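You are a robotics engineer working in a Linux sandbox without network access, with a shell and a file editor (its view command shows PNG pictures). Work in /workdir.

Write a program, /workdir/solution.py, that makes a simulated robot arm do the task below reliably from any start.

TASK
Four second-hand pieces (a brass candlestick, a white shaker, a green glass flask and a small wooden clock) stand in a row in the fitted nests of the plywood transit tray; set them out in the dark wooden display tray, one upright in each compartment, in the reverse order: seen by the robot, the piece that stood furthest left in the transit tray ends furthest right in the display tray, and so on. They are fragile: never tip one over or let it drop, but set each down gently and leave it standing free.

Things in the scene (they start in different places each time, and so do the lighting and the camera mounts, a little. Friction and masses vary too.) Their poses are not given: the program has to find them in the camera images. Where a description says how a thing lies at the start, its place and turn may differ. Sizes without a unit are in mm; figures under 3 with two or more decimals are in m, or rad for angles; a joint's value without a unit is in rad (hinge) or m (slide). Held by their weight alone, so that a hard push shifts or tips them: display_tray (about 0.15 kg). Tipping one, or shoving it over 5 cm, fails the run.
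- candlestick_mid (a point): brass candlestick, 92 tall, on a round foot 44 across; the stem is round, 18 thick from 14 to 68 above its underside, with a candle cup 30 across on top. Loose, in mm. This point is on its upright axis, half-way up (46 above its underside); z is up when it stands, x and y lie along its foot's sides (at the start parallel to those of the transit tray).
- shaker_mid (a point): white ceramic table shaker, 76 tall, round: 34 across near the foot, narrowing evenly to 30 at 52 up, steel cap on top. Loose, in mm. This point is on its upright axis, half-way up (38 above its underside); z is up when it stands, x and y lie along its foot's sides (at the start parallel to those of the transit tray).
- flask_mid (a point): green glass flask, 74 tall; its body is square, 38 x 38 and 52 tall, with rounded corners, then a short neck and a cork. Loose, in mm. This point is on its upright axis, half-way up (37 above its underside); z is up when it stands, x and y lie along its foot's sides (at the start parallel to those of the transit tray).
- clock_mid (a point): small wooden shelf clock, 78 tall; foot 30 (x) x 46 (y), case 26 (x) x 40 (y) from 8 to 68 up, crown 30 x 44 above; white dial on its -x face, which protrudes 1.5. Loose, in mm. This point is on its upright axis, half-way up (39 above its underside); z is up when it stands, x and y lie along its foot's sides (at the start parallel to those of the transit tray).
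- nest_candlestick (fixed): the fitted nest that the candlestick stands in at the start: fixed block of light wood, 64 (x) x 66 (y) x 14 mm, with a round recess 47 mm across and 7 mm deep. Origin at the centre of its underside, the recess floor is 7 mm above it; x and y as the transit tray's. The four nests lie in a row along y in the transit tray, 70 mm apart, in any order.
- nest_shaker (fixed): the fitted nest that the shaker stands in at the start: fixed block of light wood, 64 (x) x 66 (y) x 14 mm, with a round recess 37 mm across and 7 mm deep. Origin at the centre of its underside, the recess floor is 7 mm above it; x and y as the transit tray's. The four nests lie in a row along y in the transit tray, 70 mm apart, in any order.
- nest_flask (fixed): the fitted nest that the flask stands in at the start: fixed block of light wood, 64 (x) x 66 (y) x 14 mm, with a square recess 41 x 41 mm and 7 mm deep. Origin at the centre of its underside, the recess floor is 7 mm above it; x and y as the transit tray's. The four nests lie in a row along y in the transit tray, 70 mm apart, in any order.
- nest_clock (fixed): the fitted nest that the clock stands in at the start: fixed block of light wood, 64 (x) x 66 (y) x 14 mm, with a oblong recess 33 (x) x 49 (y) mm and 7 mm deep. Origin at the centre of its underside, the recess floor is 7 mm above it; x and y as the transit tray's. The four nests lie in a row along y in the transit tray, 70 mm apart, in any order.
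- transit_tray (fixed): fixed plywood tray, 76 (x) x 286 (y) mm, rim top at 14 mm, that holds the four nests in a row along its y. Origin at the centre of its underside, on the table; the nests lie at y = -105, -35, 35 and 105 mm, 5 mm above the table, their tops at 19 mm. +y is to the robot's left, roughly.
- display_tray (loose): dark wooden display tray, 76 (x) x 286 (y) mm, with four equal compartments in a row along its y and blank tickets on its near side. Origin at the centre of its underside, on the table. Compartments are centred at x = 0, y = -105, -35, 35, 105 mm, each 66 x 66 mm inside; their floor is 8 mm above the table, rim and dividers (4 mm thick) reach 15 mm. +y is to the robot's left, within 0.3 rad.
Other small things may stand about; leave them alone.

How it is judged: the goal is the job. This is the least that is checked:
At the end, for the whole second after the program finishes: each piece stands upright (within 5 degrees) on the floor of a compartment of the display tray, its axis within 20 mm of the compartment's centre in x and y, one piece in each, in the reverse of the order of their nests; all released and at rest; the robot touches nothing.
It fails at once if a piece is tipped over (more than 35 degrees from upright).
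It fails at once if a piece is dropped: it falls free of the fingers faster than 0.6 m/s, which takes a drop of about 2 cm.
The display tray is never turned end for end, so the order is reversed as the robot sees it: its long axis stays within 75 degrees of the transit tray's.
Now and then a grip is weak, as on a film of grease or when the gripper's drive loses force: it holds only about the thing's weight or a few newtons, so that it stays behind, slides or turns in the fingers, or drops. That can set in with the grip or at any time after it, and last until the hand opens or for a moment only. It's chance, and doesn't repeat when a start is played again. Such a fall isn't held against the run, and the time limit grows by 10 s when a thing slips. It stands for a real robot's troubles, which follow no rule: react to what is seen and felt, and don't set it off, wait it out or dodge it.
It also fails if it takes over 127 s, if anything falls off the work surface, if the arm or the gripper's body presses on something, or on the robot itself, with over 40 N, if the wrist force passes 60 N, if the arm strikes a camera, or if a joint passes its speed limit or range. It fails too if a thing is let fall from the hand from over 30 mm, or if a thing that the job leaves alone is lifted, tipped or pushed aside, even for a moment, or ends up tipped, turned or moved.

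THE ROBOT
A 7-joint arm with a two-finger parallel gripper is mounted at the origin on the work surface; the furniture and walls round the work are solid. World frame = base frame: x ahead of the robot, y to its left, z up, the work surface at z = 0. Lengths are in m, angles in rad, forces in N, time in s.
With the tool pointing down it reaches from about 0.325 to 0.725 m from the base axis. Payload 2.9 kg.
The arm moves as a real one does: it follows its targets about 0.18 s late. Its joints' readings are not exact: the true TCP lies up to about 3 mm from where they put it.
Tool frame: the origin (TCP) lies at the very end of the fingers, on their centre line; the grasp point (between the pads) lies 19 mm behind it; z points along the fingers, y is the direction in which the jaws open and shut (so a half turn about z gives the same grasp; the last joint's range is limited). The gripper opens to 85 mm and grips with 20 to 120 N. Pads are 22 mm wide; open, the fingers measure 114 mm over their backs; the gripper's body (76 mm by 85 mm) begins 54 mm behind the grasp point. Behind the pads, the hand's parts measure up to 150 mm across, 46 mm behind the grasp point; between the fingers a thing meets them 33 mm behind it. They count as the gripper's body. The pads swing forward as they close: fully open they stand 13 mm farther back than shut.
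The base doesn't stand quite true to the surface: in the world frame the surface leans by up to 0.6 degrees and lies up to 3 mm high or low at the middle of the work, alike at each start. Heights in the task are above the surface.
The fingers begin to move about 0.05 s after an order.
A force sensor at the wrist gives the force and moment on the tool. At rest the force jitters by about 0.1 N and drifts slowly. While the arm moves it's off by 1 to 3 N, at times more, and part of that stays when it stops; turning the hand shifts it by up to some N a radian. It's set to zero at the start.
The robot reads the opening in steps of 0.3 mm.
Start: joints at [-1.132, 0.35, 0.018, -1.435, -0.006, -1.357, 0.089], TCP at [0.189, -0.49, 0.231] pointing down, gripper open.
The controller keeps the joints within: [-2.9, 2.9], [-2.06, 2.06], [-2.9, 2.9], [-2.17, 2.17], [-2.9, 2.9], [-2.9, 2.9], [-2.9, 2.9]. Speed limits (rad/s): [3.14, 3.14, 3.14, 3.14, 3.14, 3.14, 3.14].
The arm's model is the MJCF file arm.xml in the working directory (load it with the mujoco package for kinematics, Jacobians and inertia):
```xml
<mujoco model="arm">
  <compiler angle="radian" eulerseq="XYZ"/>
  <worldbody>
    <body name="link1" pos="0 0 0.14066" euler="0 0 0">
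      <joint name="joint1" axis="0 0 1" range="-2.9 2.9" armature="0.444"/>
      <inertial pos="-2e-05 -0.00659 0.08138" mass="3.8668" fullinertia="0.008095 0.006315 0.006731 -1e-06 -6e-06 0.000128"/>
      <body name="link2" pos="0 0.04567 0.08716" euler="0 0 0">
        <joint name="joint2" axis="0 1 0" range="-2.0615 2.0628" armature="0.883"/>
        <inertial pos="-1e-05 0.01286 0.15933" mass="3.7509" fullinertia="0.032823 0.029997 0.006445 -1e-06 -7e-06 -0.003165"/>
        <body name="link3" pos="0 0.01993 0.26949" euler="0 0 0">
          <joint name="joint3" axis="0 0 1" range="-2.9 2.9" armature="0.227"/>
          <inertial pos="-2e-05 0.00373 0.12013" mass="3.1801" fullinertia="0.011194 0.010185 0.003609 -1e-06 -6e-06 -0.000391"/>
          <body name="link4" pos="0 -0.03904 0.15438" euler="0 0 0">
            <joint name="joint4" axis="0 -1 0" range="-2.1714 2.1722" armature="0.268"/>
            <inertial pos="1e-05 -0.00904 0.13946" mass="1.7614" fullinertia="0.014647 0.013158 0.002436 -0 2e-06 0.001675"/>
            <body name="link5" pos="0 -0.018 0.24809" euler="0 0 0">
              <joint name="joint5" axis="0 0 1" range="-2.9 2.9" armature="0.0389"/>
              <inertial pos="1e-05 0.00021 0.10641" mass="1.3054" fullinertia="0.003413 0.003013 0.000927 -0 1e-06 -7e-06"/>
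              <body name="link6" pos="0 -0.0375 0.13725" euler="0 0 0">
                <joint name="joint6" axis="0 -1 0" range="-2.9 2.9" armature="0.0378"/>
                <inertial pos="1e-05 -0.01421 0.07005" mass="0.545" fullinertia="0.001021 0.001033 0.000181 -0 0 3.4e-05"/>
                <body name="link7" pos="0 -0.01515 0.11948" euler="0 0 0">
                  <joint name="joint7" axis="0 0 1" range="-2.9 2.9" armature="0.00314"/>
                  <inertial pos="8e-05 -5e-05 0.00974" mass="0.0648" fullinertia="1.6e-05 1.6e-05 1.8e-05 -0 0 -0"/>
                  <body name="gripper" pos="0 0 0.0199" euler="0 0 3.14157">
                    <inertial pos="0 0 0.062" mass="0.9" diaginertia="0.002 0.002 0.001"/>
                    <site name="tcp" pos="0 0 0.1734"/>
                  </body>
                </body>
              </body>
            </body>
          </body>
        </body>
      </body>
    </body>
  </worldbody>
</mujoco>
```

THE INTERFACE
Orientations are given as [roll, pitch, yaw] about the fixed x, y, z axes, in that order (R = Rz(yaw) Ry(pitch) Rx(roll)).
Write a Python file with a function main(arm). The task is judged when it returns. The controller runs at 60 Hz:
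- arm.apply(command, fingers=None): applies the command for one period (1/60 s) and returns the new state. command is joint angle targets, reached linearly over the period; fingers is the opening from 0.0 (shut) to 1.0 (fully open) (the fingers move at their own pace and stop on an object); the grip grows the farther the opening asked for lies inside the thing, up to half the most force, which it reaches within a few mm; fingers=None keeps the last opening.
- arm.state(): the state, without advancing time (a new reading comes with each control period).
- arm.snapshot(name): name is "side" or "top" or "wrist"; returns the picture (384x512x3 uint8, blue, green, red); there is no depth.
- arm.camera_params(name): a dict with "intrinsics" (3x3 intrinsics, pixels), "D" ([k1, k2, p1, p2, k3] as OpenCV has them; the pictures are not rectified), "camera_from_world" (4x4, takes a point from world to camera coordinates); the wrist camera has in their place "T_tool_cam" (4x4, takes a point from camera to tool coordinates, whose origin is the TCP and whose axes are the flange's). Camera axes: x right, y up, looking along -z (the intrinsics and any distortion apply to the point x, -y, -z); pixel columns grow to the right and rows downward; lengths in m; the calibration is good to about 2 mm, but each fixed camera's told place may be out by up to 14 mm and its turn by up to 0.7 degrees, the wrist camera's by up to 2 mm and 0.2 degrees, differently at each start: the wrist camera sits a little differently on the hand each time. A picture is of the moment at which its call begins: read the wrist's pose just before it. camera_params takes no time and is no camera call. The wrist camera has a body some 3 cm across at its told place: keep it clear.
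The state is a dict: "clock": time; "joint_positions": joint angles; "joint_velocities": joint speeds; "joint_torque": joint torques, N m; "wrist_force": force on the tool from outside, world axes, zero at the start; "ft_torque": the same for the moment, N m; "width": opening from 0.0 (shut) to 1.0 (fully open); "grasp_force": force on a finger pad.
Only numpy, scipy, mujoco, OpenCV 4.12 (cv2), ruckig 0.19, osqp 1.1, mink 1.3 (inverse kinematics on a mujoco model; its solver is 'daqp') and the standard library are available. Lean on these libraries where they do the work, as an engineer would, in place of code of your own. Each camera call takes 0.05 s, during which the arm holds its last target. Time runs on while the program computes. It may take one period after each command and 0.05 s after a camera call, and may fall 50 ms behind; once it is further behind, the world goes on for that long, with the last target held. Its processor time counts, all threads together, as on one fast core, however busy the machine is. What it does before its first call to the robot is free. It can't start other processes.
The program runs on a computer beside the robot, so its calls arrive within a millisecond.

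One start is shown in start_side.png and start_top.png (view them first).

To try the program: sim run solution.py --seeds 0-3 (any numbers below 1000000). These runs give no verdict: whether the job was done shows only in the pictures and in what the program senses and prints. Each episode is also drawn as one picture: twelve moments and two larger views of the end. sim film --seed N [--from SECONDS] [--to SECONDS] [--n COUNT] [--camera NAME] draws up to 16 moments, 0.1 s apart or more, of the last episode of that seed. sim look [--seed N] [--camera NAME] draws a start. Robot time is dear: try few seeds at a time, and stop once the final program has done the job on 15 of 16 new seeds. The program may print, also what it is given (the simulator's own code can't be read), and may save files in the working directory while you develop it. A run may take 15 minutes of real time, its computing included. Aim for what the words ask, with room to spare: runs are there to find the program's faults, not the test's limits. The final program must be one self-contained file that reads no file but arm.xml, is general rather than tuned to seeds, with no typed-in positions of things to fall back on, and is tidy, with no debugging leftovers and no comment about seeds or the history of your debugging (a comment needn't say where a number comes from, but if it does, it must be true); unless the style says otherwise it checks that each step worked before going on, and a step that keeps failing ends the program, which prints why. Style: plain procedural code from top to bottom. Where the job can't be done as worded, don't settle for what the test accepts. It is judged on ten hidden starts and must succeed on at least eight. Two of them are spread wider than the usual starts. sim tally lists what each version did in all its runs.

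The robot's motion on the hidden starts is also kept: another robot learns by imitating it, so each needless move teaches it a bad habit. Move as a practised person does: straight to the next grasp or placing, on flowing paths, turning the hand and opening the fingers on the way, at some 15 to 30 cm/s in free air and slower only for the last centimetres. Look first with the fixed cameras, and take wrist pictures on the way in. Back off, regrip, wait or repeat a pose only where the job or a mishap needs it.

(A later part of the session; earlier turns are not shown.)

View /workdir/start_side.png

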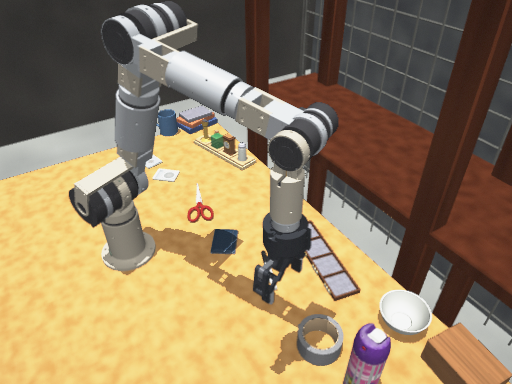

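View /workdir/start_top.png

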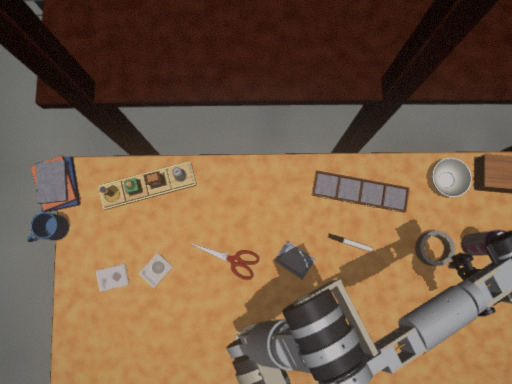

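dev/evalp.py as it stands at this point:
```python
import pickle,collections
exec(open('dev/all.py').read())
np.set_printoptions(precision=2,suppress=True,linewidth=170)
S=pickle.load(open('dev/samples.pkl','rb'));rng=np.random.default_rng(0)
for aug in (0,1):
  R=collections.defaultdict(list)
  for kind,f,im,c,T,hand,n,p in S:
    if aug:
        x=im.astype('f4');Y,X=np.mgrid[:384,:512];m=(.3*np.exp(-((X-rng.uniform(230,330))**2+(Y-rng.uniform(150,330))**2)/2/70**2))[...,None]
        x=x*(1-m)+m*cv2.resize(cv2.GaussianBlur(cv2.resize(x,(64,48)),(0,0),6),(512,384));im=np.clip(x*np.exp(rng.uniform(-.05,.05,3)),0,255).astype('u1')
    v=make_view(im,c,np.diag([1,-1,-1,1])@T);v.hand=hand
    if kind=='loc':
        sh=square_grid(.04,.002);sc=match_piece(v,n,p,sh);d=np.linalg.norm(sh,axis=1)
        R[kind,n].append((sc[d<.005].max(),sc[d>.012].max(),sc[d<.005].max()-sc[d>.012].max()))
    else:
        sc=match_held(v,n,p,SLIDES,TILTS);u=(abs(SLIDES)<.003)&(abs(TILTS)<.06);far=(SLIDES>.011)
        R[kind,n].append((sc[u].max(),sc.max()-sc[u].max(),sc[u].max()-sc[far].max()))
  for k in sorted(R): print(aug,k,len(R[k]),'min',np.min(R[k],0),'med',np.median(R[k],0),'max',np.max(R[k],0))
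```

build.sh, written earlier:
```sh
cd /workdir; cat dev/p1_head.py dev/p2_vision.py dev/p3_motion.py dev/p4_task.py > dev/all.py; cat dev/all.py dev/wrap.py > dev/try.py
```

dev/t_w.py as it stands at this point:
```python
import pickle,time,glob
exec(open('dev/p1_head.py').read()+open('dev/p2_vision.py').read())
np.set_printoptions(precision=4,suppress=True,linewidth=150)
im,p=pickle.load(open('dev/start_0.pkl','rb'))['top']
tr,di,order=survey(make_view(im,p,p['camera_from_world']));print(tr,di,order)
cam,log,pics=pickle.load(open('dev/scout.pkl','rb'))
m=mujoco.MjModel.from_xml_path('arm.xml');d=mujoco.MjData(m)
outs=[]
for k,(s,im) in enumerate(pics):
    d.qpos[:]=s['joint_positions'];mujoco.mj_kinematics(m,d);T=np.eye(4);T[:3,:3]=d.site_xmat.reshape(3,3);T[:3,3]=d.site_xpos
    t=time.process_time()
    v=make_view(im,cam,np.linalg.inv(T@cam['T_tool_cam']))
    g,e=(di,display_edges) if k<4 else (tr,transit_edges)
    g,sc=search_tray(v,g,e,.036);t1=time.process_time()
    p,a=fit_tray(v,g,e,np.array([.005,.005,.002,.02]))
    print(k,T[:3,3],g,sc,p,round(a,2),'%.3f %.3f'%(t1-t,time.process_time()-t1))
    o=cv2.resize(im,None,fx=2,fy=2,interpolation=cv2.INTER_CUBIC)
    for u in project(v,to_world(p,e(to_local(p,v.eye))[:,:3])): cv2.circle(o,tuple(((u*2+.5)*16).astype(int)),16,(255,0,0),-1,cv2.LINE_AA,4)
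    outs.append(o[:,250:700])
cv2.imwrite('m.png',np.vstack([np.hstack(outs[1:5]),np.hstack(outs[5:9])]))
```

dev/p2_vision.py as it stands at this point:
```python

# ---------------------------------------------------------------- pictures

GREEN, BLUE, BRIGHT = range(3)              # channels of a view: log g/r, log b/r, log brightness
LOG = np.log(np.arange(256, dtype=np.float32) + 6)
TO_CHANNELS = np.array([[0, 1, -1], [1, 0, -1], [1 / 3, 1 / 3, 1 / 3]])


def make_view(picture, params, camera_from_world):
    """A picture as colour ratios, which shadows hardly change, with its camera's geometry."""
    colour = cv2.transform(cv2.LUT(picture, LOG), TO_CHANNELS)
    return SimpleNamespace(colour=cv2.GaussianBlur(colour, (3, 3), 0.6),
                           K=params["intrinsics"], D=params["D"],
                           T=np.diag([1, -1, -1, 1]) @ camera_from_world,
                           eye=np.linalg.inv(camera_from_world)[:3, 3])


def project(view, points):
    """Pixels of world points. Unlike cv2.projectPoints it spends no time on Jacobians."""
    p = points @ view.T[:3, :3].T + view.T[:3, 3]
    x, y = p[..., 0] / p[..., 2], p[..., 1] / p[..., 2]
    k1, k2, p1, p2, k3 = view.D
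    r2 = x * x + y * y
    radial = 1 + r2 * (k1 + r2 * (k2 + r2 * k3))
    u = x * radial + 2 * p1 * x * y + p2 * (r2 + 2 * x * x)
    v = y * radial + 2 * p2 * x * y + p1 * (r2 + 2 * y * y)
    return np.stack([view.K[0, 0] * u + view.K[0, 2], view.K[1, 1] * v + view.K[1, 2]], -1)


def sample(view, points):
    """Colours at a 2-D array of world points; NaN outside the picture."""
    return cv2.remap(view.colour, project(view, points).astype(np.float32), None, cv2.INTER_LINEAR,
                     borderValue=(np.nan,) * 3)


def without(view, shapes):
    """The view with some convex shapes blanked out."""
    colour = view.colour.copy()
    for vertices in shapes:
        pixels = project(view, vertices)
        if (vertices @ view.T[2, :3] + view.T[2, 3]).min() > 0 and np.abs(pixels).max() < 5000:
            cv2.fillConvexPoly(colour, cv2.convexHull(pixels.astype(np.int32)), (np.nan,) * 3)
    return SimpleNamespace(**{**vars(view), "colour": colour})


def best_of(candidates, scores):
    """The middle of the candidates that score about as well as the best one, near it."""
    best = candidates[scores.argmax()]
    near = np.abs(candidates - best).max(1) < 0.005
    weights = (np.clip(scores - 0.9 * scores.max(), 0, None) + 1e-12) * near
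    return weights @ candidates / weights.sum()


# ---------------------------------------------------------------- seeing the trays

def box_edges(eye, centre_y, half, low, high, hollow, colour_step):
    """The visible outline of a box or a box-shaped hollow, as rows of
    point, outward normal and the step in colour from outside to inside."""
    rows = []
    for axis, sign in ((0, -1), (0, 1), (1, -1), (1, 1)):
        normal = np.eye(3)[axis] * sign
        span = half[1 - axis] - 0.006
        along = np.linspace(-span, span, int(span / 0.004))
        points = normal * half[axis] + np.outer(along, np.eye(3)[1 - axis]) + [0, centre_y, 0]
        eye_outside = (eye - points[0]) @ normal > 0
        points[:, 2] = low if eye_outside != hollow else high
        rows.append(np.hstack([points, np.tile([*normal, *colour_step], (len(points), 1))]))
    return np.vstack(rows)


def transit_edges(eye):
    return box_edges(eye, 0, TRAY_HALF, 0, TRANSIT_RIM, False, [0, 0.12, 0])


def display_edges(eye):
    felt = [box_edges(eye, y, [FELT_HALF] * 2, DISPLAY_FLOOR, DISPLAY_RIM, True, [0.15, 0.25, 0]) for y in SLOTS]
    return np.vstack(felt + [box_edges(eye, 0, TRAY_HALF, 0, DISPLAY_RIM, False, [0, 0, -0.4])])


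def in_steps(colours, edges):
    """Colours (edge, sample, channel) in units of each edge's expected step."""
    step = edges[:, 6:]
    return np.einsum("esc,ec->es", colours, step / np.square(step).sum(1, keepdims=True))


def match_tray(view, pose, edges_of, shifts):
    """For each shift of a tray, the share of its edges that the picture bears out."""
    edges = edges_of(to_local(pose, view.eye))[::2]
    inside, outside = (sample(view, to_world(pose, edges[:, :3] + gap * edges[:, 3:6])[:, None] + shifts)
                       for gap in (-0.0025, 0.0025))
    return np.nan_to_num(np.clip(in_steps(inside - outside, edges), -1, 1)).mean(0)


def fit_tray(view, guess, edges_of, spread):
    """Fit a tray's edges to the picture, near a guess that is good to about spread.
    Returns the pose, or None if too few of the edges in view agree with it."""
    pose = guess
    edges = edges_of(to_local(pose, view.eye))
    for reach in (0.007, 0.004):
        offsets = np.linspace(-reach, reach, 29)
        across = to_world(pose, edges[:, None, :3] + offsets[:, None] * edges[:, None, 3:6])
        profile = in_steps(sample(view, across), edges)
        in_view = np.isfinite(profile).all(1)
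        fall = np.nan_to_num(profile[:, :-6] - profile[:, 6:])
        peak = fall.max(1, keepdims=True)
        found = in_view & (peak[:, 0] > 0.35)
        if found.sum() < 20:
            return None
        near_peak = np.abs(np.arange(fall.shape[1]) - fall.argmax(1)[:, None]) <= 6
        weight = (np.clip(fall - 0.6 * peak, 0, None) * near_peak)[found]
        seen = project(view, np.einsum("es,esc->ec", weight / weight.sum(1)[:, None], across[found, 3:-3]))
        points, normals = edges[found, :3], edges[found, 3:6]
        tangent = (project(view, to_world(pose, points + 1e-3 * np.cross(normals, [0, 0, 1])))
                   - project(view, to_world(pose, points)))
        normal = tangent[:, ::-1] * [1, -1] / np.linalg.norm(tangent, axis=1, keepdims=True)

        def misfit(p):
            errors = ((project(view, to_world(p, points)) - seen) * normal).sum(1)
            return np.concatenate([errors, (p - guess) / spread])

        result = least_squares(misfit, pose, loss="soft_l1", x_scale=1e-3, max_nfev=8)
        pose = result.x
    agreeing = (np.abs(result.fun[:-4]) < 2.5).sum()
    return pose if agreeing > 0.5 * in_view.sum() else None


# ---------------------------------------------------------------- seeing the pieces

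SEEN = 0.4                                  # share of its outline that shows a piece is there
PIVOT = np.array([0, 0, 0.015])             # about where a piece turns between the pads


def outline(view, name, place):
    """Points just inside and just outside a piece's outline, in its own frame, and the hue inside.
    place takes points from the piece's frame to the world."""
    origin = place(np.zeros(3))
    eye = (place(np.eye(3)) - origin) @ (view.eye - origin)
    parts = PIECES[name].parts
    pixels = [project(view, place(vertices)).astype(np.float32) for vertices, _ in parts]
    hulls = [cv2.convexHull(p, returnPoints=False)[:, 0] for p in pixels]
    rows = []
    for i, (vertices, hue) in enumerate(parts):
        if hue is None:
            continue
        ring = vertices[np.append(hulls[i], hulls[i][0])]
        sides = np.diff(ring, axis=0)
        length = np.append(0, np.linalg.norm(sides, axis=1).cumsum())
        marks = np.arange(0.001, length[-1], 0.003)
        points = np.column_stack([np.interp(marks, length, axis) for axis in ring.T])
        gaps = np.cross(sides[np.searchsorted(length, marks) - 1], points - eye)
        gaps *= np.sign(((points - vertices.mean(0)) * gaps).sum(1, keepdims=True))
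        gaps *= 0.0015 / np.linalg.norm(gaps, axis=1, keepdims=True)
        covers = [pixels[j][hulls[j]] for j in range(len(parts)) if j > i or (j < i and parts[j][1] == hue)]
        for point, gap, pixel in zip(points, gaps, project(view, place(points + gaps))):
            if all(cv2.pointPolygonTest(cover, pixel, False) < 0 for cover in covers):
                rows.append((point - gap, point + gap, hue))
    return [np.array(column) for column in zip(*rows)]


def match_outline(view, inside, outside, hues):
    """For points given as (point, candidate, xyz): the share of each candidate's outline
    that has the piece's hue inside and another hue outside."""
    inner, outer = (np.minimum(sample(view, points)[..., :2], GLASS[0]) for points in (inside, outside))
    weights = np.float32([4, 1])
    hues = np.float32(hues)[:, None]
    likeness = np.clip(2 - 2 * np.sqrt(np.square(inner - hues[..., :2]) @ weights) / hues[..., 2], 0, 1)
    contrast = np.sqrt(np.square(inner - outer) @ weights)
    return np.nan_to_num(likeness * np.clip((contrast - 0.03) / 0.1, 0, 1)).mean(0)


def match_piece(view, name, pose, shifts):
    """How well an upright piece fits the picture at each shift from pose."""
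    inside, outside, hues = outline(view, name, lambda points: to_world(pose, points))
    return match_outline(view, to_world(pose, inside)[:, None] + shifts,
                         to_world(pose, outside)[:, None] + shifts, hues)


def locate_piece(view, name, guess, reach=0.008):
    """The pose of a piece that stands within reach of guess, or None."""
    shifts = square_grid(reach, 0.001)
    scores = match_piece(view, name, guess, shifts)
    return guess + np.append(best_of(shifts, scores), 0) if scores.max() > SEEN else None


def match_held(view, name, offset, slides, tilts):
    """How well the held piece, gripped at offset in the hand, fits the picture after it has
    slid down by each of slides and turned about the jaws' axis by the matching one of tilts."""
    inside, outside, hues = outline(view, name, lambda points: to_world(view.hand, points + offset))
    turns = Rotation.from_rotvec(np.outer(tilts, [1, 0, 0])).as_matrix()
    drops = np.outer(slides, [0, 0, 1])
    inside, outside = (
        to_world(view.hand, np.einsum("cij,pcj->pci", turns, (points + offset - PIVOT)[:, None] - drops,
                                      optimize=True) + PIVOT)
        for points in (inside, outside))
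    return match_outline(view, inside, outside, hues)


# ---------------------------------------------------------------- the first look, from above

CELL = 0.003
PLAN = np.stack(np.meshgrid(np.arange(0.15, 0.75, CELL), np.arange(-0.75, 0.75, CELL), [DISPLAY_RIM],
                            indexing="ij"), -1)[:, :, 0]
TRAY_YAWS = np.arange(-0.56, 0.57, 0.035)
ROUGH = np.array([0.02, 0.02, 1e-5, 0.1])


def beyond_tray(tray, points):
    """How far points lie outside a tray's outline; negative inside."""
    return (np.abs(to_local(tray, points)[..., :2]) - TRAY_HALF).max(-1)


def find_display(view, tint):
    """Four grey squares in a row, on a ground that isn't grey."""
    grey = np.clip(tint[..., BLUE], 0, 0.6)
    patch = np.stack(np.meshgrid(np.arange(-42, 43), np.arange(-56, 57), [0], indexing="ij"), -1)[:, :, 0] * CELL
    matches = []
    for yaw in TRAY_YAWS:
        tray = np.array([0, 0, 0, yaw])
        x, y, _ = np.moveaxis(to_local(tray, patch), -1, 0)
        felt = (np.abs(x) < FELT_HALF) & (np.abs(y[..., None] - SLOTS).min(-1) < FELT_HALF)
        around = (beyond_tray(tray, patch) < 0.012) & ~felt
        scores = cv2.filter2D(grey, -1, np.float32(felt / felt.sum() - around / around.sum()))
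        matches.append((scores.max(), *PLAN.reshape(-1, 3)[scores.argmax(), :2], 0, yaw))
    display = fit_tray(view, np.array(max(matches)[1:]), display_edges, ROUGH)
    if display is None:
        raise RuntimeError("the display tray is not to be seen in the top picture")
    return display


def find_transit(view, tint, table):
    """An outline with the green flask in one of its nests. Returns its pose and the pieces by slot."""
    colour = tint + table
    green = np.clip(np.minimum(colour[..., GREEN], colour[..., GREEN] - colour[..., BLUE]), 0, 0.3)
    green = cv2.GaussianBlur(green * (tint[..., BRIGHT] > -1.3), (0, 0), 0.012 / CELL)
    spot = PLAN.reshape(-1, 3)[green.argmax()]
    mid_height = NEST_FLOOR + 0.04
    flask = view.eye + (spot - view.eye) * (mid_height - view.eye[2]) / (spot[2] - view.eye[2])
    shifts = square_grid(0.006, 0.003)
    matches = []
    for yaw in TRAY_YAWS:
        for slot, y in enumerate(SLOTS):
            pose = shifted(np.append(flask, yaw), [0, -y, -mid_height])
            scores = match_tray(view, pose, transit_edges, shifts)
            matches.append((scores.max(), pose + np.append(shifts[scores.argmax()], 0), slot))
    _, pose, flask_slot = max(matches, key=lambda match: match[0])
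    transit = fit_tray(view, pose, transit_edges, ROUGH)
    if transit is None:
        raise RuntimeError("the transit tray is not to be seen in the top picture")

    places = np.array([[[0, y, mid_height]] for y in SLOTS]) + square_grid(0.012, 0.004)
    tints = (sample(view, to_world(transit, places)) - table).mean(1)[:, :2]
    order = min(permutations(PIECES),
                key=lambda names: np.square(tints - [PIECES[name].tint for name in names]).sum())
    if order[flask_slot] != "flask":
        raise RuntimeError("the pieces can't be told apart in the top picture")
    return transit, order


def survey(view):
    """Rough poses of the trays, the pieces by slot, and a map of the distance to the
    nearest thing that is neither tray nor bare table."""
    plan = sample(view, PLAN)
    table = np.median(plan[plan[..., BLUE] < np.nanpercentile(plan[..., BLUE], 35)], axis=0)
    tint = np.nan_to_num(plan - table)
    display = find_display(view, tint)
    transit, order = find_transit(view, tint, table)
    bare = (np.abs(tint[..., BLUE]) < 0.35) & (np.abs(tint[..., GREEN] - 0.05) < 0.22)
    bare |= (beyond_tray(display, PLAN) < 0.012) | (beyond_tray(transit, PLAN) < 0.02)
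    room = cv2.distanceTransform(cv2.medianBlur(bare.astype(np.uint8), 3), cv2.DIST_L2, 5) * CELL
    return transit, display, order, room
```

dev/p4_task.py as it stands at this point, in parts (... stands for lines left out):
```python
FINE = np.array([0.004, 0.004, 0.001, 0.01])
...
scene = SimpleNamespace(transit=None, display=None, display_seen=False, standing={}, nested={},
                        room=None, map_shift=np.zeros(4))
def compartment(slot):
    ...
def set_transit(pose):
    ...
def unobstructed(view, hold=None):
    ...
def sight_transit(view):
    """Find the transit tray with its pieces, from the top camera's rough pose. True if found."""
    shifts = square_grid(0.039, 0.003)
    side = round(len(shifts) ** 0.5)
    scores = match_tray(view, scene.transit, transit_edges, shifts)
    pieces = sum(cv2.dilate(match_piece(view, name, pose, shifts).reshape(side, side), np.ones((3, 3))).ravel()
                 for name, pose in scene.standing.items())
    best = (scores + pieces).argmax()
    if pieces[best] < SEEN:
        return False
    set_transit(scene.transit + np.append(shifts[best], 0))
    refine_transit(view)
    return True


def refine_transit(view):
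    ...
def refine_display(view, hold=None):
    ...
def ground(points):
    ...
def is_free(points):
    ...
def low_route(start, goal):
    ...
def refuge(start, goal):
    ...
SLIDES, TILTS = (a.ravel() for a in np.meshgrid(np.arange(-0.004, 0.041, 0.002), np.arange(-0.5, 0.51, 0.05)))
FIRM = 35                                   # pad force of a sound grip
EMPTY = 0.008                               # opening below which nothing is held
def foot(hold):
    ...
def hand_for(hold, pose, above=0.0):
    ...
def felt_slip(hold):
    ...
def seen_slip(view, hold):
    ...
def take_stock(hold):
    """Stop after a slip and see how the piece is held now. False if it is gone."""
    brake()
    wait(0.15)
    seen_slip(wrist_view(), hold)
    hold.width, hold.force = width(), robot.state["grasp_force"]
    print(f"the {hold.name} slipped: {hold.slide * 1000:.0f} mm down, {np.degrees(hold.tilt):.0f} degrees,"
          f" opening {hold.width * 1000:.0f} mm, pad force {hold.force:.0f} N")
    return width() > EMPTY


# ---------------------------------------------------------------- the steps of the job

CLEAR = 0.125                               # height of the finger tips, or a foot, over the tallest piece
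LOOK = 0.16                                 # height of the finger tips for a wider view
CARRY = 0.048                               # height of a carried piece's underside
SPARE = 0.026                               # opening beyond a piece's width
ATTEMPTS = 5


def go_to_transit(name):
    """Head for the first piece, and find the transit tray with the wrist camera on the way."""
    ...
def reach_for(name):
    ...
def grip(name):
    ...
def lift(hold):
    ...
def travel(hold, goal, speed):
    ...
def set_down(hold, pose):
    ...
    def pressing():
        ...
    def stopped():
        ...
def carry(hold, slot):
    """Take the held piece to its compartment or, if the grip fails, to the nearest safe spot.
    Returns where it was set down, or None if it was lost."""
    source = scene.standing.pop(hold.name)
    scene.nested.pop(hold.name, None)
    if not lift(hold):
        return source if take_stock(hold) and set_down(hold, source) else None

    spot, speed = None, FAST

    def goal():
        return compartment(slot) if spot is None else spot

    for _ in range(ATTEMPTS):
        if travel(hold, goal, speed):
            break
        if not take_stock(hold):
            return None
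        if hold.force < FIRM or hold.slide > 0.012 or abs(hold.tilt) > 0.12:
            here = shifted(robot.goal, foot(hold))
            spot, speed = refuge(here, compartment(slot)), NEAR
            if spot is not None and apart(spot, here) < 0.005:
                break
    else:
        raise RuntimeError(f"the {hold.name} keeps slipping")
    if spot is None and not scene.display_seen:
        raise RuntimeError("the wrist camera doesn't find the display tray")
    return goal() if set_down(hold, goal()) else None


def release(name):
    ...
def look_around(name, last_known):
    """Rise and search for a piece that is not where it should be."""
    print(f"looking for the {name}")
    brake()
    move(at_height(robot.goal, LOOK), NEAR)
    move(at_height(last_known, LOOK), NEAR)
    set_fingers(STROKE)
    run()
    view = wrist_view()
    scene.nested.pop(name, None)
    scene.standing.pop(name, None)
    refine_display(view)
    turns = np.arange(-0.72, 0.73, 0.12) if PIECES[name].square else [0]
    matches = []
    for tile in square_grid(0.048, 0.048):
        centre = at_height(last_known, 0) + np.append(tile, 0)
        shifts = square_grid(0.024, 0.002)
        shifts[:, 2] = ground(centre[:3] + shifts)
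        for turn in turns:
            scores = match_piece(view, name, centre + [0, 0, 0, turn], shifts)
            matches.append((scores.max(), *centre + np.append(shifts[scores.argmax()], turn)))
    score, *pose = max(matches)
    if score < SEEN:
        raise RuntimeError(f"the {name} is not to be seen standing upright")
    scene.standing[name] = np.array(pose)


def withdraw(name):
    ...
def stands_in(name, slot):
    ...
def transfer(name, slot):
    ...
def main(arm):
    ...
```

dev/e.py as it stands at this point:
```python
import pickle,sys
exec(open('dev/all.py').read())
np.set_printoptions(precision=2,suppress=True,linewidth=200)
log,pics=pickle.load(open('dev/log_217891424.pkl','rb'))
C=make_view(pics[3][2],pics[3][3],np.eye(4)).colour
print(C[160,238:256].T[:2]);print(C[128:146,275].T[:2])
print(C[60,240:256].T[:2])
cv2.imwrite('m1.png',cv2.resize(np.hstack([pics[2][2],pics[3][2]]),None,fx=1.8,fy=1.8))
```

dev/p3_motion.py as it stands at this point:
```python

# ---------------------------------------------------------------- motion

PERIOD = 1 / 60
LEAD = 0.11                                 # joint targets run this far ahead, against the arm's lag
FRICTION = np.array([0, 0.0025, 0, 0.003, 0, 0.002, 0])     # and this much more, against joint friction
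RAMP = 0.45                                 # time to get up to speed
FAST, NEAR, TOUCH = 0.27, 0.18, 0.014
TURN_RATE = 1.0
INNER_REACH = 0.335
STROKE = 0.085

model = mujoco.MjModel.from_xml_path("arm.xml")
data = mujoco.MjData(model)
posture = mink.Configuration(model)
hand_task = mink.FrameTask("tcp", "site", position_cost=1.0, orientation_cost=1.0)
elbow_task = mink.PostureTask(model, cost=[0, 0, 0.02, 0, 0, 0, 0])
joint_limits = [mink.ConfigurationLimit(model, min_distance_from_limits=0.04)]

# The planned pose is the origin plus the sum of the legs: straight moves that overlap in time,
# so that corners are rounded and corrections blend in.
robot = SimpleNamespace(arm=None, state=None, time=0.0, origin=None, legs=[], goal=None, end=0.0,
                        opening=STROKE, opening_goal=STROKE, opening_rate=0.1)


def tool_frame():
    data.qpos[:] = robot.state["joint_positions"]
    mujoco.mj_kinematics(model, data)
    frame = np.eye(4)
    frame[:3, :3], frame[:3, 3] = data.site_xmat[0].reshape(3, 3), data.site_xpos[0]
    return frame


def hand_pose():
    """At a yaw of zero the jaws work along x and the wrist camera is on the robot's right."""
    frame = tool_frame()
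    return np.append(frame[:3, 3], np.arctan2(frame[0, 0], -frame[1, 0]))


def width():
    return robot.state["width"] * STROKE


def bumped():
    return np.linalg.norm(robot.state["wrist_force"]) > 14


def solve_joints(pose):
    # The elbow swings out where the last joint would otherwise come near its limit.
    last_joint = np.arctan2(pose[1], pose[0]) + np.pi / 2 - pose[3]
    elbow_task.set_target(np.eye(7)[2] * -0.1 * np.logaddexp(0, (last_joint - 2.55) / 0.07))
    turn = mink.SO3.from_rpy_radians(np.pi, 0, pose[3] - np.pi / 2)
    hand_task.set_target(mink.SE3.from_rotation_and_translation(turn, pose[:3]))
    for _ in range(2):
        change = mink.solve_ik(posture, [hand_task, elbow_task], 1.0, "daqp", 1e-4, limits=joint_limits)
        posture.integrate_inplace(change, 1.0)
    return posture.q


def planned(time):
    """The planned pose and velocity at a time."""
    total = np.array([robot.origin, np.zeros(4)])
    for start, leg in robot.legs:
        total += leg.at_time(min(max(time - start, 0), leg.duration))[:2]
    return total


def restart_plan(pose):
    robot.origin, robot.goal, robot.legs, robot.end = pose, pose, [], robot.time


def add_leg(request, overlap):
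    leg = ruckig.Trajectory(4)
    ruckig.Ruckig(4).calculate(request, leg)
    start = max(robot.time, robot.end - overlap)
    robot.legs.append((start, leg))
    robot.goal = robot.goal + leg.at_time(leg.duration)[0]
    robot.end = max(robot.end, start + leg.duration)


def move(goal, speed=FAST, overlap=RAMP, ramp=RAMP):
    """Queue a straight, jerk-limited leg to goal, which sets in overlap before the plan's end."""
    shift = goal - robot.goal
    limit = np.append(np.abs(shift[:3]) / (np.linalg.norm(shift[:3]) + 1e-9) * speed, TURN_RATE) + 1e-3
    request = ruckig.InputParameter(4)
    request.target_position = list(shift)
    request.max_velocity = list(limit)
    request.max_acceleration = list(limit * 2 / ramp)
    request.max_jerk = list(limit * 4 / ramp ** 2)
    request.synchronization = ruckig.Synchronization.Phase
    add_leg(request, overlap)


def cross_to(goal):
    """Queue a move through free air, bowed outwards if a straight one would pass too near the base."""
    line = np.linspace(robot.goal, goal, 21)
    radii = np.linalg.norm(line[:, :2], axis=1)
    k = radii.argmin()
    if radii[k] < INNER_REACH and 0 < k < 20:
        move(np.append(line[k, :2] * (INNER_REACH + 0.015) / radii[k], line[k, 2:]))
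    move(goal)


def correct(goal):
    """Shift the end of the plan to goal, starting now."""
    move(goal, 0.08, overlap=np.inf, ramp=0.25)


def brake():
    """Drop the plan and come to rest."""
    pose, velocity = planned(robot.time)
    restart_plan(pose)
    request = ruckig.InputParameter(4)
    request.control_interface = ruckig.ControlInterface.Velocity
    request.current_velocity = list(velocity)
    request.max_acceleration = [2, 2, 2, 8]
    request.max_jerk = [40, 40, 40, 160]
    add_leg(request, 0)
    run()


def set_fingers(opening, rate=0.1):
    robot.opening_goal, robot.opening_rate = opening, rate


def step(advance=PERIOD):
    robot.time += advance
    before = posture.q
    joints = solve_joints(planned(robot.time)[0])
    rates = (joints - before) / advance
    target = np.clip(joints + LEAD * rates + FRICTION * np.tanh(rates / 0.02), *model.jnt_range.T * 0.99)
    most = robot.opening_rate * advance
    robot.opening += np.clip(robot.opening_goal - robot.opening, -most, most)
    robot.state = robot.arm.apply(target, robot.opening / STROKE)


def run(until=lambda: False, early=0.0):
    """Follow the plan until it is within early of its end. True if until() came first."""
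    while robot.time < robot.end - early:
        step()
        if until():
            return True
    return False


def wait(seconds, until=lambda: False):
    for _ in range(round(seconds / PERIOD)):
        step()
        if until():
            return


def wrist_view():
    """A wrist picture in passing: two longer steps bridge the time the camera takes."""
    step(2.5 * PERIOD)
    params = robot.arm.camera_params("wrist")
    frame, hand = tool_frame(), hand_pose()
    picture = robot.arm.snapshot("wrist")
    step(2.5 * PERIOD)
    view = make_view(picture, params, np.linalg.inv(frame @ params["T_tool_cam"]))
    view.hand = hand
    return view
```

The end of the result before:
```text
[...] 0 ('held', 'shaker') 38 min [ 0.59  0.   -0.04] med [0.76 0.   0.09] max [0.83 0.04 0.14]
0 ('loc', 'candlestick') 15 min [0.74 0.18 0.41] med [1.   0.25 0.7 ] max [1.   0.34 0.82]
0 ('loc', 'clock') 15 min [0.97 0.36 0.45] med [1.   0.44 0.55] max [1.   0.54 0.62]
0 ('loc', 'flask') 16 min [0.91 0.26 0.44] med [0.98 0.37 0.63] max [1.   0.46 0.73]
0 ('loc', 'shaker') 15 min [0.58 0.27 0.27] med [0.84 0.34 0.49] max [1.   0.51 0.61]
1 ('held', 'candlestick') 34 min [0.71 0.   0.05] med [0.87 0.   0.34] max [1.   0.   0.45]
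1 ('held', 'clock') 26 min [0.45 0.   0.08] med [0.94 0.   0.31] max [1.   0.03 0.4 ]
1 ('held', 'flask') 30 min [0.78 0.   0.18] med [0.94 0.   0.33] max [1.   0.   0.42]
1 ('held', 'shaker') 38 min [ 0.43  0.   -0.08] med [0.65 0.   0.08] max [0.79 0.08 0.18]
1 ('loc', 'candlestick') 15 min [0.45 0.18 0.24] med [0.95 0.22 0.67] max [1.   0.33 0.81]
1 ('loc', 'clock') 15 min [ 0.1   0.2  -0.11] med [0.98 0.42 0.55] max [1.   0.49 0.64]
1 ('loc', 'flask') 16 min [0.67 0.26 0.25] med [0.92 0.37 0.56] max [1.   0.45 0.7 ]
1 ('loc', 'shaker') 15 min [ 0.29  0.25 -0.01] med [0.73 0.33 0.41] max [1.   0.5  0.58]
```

```bash
cd /workdir; cat > dev/sub.py <<'E'
def sub(f,*pairs):
    s=open(f).read()
    for a,b in pairs:
        assert a in s,a
        s=s.replace(a,b)
    open(f,'w').write(s)
E
python - <<'E'
exec(open('dev/sub.py').read())
s=open('dev/p2_vision.py').read()
i=s.index("    inner, outer = (np.minimum");j=s.index("def match_piece")
s=s[:i]+'''    inner, outer = (np.minimum(sample(view, points), np.float32([GLASS[0], 9, 9])) for points in (inside, outside))
    weights = np.float32([4, 1, 0.06])
    hues = np.float32(hues)[:, None]
    stray = np.sqrt(np.square(inner[..., :2] - hues[..., :2]) @ weights[:2]) / hues[..., 2]
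    contrast = np.sqrt(np.square(inner - outer) @ weights)
    return np.nan_to_num(np.clip(2.2 - 2 * stray, 0, 1) * np.clip((contrast - 0.03) / 0.1, 0, 1)).mean(0)


'''+s[j:]
open('dev/p2_vision.py','w').write(s)
E
sh dev/build.sh; python dev/evalp.py
```

```text
0 ('held', 'candlestick') 34 min [0.91 0.   0.19] med [0.99 0.   0.33] max [1.   0.   0.41]
0 ('held', 'clock') 26 min [0.83 0.   0.05] med [1.   0.   0.27] max [1.   0.06 0.33]
0 ('held', 'flask') 30 min [1.   0.   0.25] med [1.   0.   0.29] max [1.   0.   0.32]
0 ('held', 'shaker') 38 min [0.88 0.   0.06] med [0.99 0.   0.15] max [1.   0.01 0.2 ]
0 ('loc', 'candlestick') 15 min [0.86 0.25 0.53] med [1.   0.29 0.68] max [1.   0.42 0.75]
0 ('loc', 'clock') 15 min [0.98 0.42 0.43] med [1.   0.47 0.53] max [1.   0.56 0.58]
0 ('loc', 'flask') 16 min [0.93 0.35 0.46] med [0.99 0.41 0.57] max [1.   0.53 0.65]
0 ('loc', 'shaker') 15 min [0.78 0.36 0.33] med [0.99 0.47 0.5 ] max [1.   0.63 0.58]
1 ('held', 'candlestick') 34 min [0.84 0.   0.19] med [0.95 0.   0.35] max [1.   0.   0.47]
1 ('held', 'clock') 26 min [0.62 0.   0.08] med [0.98 0.   0.29] max [1.   0.04 0.38]
1 ('held', 'flask') 30 min [0.79 0.   0.14] med [0.97 0.   0.28] max [1.   0.   0.36]
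1 ('held', 'shaker') 38 min [0.78 0.   0.03] med [0.96 0.   0.14] max [0.99 0.   0.21]
1 ('loc', 'candlestick') 15 min [0.7  0.21 0.42] med [0.97 0.29 0.63] max [1.   0.41 0.79]
1 ('loc', 'clock') 15 min [ 0.21  0.23 -0.02] med [0.99 0.45 0.52] max [1.   0.53 0.65]
1 ('loc', 'flask') 16 min [0.78 0.3  0.33] med [0.95 0.4  0.54] max [1.   0.49 0.67]
1 ('loc', 'shaker') 15 min [0.55 0.36 0.15] med [0.97 0.47 0.47] max [1.   0.61 0.62]
```

```bash
cd /workdir; python - <<'E'
exec(open('dev/sub.py').read())
sub('dev/p2_vision.py',("SEEN = 0.4                                  # share of its outline that shows a piece is there","SEEN, FOUND = 0.5, 0.65                     # share of outline that shows a piece: where expected, anywhere"))
sub('dev/p4_task.py',("pieces[best] < SEEN","pieces[best] < FOUND"),("score < SEEN","score < FOUND"))
E
cat > dev/inject.py <<'E'

_main2=main
def main(arm):
    # (seconds after the grip, duration) for the first grip on each piece in turn
    FAULTS=FAULT_LIST
    st={'t':None,'n':set(),'w':0,'k':None}
    _grip=grip
    def g(name):
        h=_grip(name)
        if h and name not in st['n']:
            st['k']=FAULTS[len(st['n'])];st['n'].add(name);st['t']=robot.state['clock'];st['w']=h.width;print('inject',name,st['k'],'at %.1f'%(st['t']+st['k'][0]))
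        return h
    globals()['grip']=g
    class W:
        def apply(s,q,f=None):
            if st['t'] is not None:
                dt=arm.state()['clock']-st['t']-st['k'][0]
                if 0<=dt<st['k'][1]: f=max(f,(st['w']+.004)/STROKE)
            return arm.apply(q,f)
        def __getattr__(s,n): return getattr(arm,n)
    _main2(W())
E
sh dev/build.sh; (cat dev/try.py; sed 's/FAULT_LIST/[(1.1,.3),(0.1,.25),(1.0,.06),(0.0,.5)]/' dev/inject.py) > dev/inj.py; sim run dev/inj.py --seeds 106,117,124
```

```text
seed 106: ran (10.17 s, 0.93 s of it while the program computed)
  peaks (forces smoothed over 0.04 s; joint_speed as a share of its limit): {'wrist_N': 5.32, 'joint_speed': 0.3}
  printed:
    inject flask (1.1, 0.3) at 5.9
    the flask slipped: 0 mm down, 0 degrees, opening 18 mm, pad force 0 N
    looking for the flask
    stopped: the flask is not to be seen standing upright
    offsets mm {'sh': [-17.0, 322.0], 'ca': [-7.0, 392.0], 'cl': [4.0, 461.0]}
    /workdir/dev/log_218269813.pkl
seed 117: ran (7.71 s, 0.41 s of it while the program computed)
  peaks (forces smoothed over 0.04 s; joint_speed as a share of its limit): {'wrist_N': 6.49, 'joint_speed': 0.28}
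  printed:
    inject shaker (1.1, 0.3) at 4.3
    the shaker slipped: 12 mm down, 26 degrees, opening 12 mm, pad force 0 N
    looking for the shaker
    stopped: the shaker is not to be seen standing upright
    offsets mm {'fl': [46.0, -619.0], 'ca': [45.0, -549.0], 'cl': [44.0, -479.0]}
    /workdir/dev/log_218266659.pkl
seed 124: ran (10.89 s, 1.11 s of it while the program computed)
  peaks (forces smoothed over 0.04 s; joint_speed as a share of its limit): {'wrist_N': 4.7, 'joint_speed': 0.28}
  printed:
    inject flask (1.1, 0.3) at 6.5
    the flask slipped: 14 mm down, 29 degrees, opening 20 mm, pad force 0 N
    looking for the flask
    stopped: the flask is not to be seen standing upright
    offsets mm {'cl': [27.0, 421.0], 'ca': [33.0, 491.0], 'sh': [39.0, 561.0]}
    /workdir/dev/log_218269992.pkl
seed 106 drawn, picture: /workdir/pics/film_22_106.png
seed 117 drawn, picture: /workdir/pics/film_22_117.png
seed 124 drawn, picture: /workdir/pics/film_22_124.png
3 run
```

```bash
cd /workdir; python - <<'E'
import pickle,cv2,numpy as np
rows=[]
for f in ('218269813','218266659','218269992'):
    log,pics=pickle.load(open(f'dev/log_{f}.pkl','rb'));rows.append(np.hstack([p[2] for p in pics[-3:]]))
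cv2.imwrite('m.png',np.vstack(rows))
E
sim film --seed 124 --from 6.4 --to 7.5 --n 12 --camera wrist
```

View /workdir/m.png

```text
picture: /workdir/pics/part_0_124.png
```

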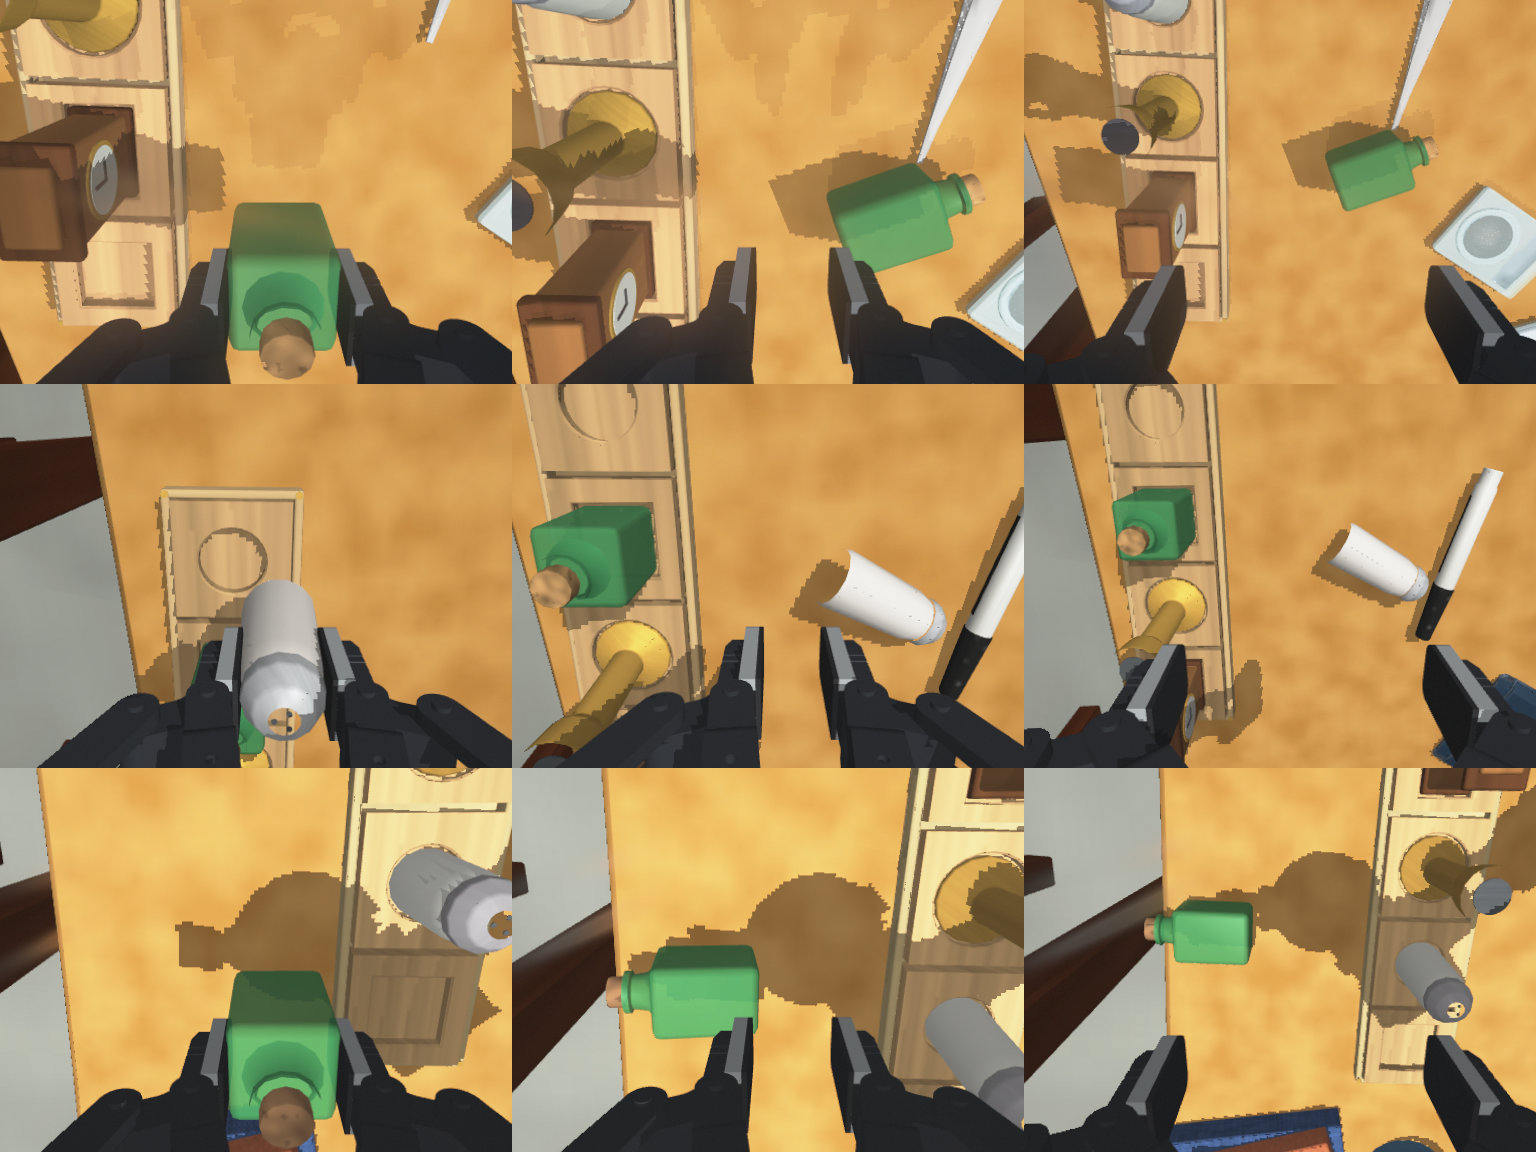

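View /workdir/pics/part_0_124.png

```bash
cd /workdir; cat > dev/tr.py <<'E'
import pickle,sys
exec(open('dev/all.py').read())
np.set_printoptions(precision=1,suppress=True,linewidth=170)
log,pics=pickle.load(open(sys.argv[1],'rb'))
for q,f,s,p in log:
    if float(sys.argv[2])<s['clock']<float(sys.argv[3]):
        robot.state=s;print('%.2f'%s['clock'],hand_pose()[:3]*1000,p[:3]*1000,'cmd %.1f w %.1f gf %.1f'%(f*85,width()*1000,s['grasp_force']),s['wrist_force'])
E
python dev/tr.py dev/log_218269992.pkl 6.35 7.0; sim film --seed 117 --from 4.2 --to 5.0 --n 9 --camera wrist
```

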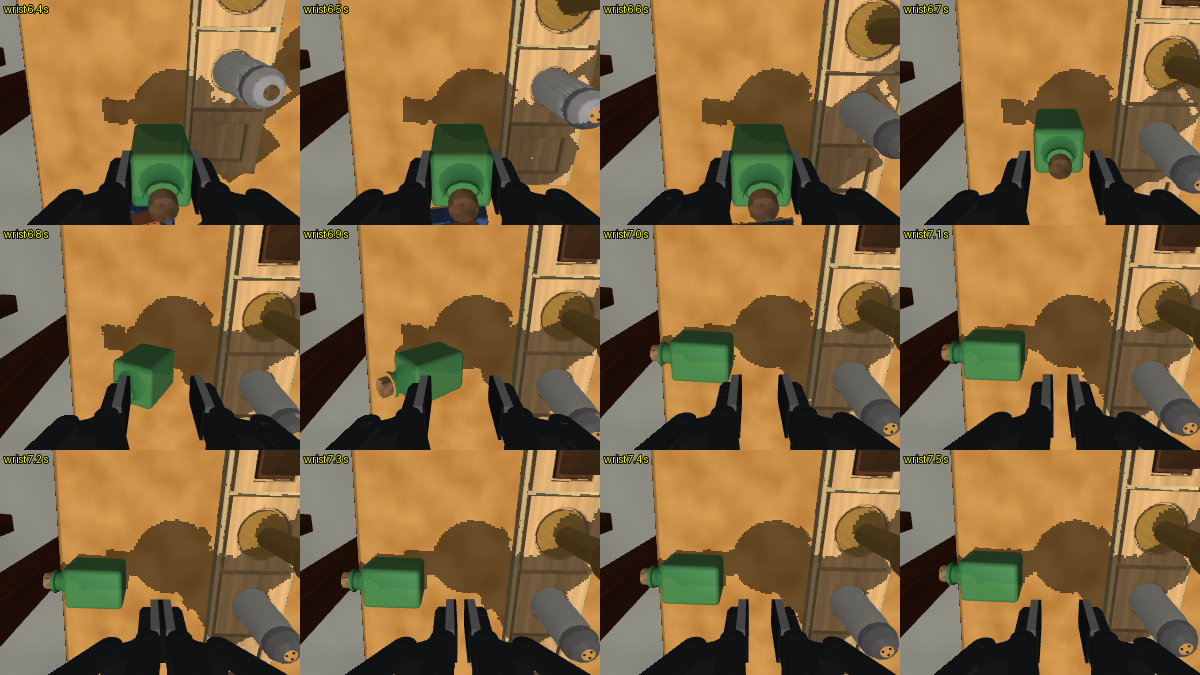

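```text
6.36 [436.5 442.3  79.2] [450.8 434.8  75.8] cmd 0.0 w 36.8 gf 61.7 [ 0.5  1.2 -1.2]
6.38 [440.4 440.9  79.2] [454.  433.1  75.8] cmd 0.0 w 36.8 gf 61.7 [ 0.7  0.6 -0.7]
6.39 [444.2 439.5  79.1] [457.  431.1  75.8] cmd 0.0 w 36.8 gf 61.7 [ 0.2  0.9 -0.1]
6.41 [448.  438.1  79. ] [459.9 428.9  75.8] cmd 0.0 w 36.8 gf 61.7 [ 0.2  1.1 -0.3]
6.42 [451.7 436.6  79. ] [462.6 426.5  75.8] cmd 0.0 w 36.8 gf 61.7 [ 0.6 -0.1 -1.3]
6.44 [455.3 435.   78.9] [468.3 419.5  75.8] cmd 0.0 w 36.8 gf 61.7 [ 1.3  1.5 -1.8]
6.51 [466.6 424.9  78.8] [472.3 411.   75.8] cmd 0.0 w 36.8 gf 61.7 [ 0.1 -0.6 -2.7]
6.53 [469.  421.8  79. ] [473.5 407.2  75.8] cmd 0.0 w 36.8 gf 61.7 [ 0.8 -0.3 -1.1]
6.54 [471.3 418.9  79.1] [474.6 403.3  75.8] cmd 0.0 w 36.8 gf 61.7 [0.3 0.2 0.3]
6.56 [473.8 415.9  78.8] [475.4 399.3  75.8] cmd 0.0 w 36.8 gf 61.7 [0.8 0.6 0.7]
6.58 [475.8 412.6  78.3] [476.1 395.2  75.8] cmd 0.0 w 36.8 gf 61.7 [ 2.9  3.1 -1.1]
6.59 [477.1 408.6  77.6] [476.7 390.9  75.8] cmd 0.0 w 36.8 gf 61.7 [ 2.   2.  -1.3]
6.61 [478.  404.1  77.1] [477.2 386.5  75.8] cmd 0.0 w 36.8 gf 61.7 [ 0.5  0.6 -1.2]
6.62 [478.8 399.5  76.7] [477.6 382.1  75.8] cmd 0.0 w 38.2 gf 0.0 [ 0.3 -0.7 -0.1]
6.64 [479.6 395.   76.5] [478.  377.7  75.8] cmd 0.0 w 39.9 gf 0.0 [ 0.8 -0.3 -0.1]
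6.66 [480.4 390.4  76.5] [478.3 373.5  75.8] cmd 0.0 w 40.4 gf 0.0 [ 0.6 -0.3  0.8]
6.67 [481.1 385.7  76.6] [478.6 369.6  75.8] cmd 0.0 w 40.7 gf 0.0 [ 1.3 -0.   0.8]
6.69 [481.7 381.   76.8] [478.8 366.3  75.8] cmd 0.0 w 40.7 gf 0.0 [ 0.5 -0.7  1.7]
6.71 [482.3 376.3  76.9] [479.  363.5  75.8] cmd 0.0 w 40.7 gf 0.0 [ 0.2 -0.9  0.6]
6.72 [482.9 371.6  77.1] [479.2 361.3  75.8] cmd 0.0 w 40.7 gf 0.0 [0.4 0.1 0.7]
6.74 [483.3 366.9  77.3] [479.4 359.6  75.8] cmd 0.0 w 40.7 gf 0.0 [-0.  -0.1  1.3]
6.76 [483.7 362.1  77.5] [479.5 358.5  75.8] cmd 0.0 w 40.7 gf 0.0 [-1.3 -2.   1.8]
6.78 [484.6 357.9  77.7] [479.6 357.9  75.8] cmd 0.0 w 40.7 gf 0.0 [-0.4 -1.4 -0.2]
6.79 [485.6 354.   77.9] [479.6 357.7  75.8] cmd 0.0 w 40.7 gf 0.0 [ 0.2 -1.8  0.6]
6.81 [486.5 351.1  78.2] [479.6 357.7  75.8] cmd 0.0 w 40.7 gf 0.0 [ 0.6 -4.3  2. ]
6.83 [487.1 349.4  78.3] [479.6 357.7  75.8] cmd 0.0 w 40.7 gf 0.0 [ 0.8 -2.3  1.4]
6.84 [487.3 348.6  78.4] [479.6 357.7  75.8] cmd 0.0 w 40.7 gf 0.0 [ 1.4 -2.7  1.8]
6.86 [487.  348.7  78.3] [479.6 357.7  75.8] cmd 0.0 w 40.7 gf 0.0 [ 0.8 -2.   1.4]
6.88 [486.3 349.4  78. ] [479.6 357.7  75.8] cmd 0.0 w 40.7 gf 0.0 [ 0.3 -1.2  1.3]
6.89 [485.4 350.6  77.7] [479.6 357.7  75.8] cmd 0.0 w 40.7 gf 0.0 [ 0.8 -1.8  1.7]
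6.91 [484.3 352.4  77.3] [479.6 357.7  75.8] cmd 0.0 w 39.3 gf 0.0 [ 0.4 -1.7  1.5]
6.92 [483.  354.6  76.9] [479.6 357.7  75.8] cmd 0.0 w 37.3 gf 0.0 [-1.2  1.6  0.8]
6.94 [482.4 356.   76.5] [479.6 357.7  75.8] cmd 0.0 w 34.8 gf 0.0 [ 1.4 -1.8  0.3]
6.96 [481.6 357.5  76.4] [479.6 357.7  75.8] cmd 0.0 w 32.6 gf 0.0 [ 0.8 -0.1 -0.1]
6.97 [480.7 359.   76.6] [479.6 357.7  75.8] cmd 0.0 w 30.1 gf 0.0 [-0.7  0.2  1. ]
picture: /workdir/pics/part_1_117.png
```

```bash
cd /workdir; python - <<'E'
exec(open('dev/sub.py').read())
sub('dev/p4_task.py',("CARRY = 0.048 ","CARRY = 0.038 "),
("spot, speed = None, FAST","spot, speed = None, LADEN"),
('''    wait(0.15)
    seen_slip(wrist_view(), hold)
    hold.width, hold.force = width(), robot.state["grasp_force"]
''','''    wait(0.4, lambda: width() < EMPTY or robot.state["grasp_force"] > 0.5)
    if width() < EMPTY:
        print(f"the {hold.name} has left the fingers")
        return False
    wait(0.1)
    seen_slip(wrist_view(), hold)
    hold.width, hold.force = width(), robot.state["grasp_force"]
'''))
sub('dev/p3_motion.py',("FAST, NEAR, TOUCH = 0.27, 0.18, 0.014","FAST, LADEN, NEAR, TOUCH = 0.27, 0.23, 0.18, 0.014"))
E
sh dev/build.sh; (cat dev/try.py; sed 's/FAULT_LIST/[(0.1,.25),(1.5,.05),(0.0,.5),(0.45,.3)]/' dev/inject.py) > dev/inj.py; sim run dev/inj.py --seeds 106,117,124
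```

```text
seed 106: ran (44.94 s, 1.24 s of it while the program computed)
  peaks (forces smoothed over 0.04 s; joint_speed as a share of its limit): {'wrist_N': 15.03, 'joint_speed': 0.32}
  printed:
    inject flask (0.1, 0.25) at 4.9
    the flask slipped: 12 mm down, -0 degrees, opening 36 mm, pad force 65 N
    the flask stands in compartment 1 from the right
    inject clock (1.5, 0.05) at 17.1
    the clock has left the fingers
    looking for the clock
    the clock stands in compartment 2 from the right
    inject candlestick (0.0, 0.5) at 27.7
    the candlestick slipped: 0 mm down, 0 degrees, opening 27 mm, pad force 58 N
    the candlestick stands in compartment 3 from the right
    inject shaker (0.45, 0.3) at 36.4
    the shaker slipped: 16 mm down, 20 degrees, opening 0 mm, pad force 1 N
    looking for the shaker
    the shaker stands in compartment 4 from the right
    offsets mm {'fl': [-2.0, -105.0], 'cl': [-2.0, -34.0], 'ca': [-0.0, 33.0], 'sh': [1.0, 104.0]}
    /workdir/dev/log_218429698.pkl
seed 117: ran (48.83 s, 1.08 s of it while the program computed)
  peaks (forces smoothed over 0.04 s; joint_speed as a share of its limit): {'wrist_N': 9.34, 'joint_speed': 0.28}
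  printed:
    inject shaker (0.1, 0.25) at 3.1
    the shaker slipped: 6 mm down, -0 degrees, opening 28 mm, pad force 60 N
    the shaker stands in compartment 4 from the right
    inject flask (1.5, 0.05) at 16.7
    the flask has left the fingers
    looking for the flask
    the flask stands in compartment 3 from the right
    inject candlestick (0.0, 0.5) at 29.2
    the candlestick slipped: 0 mm down, 0 degrees, opening 26 mm, pad force 58 N
    the candlestick stands in compartment 2 from the right
    inject clock (0.45, 0.3) at 39.5
    the clock slipped: 38 mm down, -0 degrees, opening 26 mm, pad force 59 N
    the clock stands in compartment 1 from the right
    offsets mm {'sh': [2.0, 103.0], 'fl': [2.0, 32.0], 'ca': [-0.0, -37.0], 'cl': [1.0, -105.0]}
    /workdir/dev/log_218437862.pkl
seed 124: ran (43.23 s, 0.34 s of it while the program computed)
  peaks (forces smoothed over 0.04 s; joint_speed as a share of its limit): {'wrist_N': 11.65, 'joint_speed': 0.28}
  printed:
    inject flask (0.1, 0.25) at 5.5
    the flask slipped: 10 mm down, -0 degrees, opening 37 mm, pad force 63 N
    the flask slipped: 6 mm down, 3 degrees, opening 36 mm, pad force 68 N
    the flask stands in compartment 1 from the right
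    inject shaker (1.5, 0.05) at 19.1
    the shaker slipped: 8 mm down, -0 degrees, opening 27 mm, pad force 59 N
    the shaker stands in compartment 2 from the right
    inject candlestick (0.0, 0.5) at 26.4
    the candlestick slipped: 0 mm down, 0 degrees, opening 26 mm, pad force 58 N
    the candlestick stands in compartment 3 from the right
    inject clock (0.45, 0.3) at 36.4
    the clock slipped: 0 mm down, 0 degrees, opening 30 mm, pad force 4 N
    the clock stands in compartment 4 from the right
    offsets mm {'fl': [-3.0, -107.0], 'sh': [-2.0, -37.0], 'ca': [-0.0, 35.0], 'cl': [1.0, 104.0]}
    /workdir/dev/log_218428011.pkl
seed 106 drawn, picture: /workdir/pics/film_25_106.png
seed 117 drawn, picture: /workdir/pics/film_25_117.png
seed 124 drawn, picture: /workdir/pics/film_25_124.png
3 run
```

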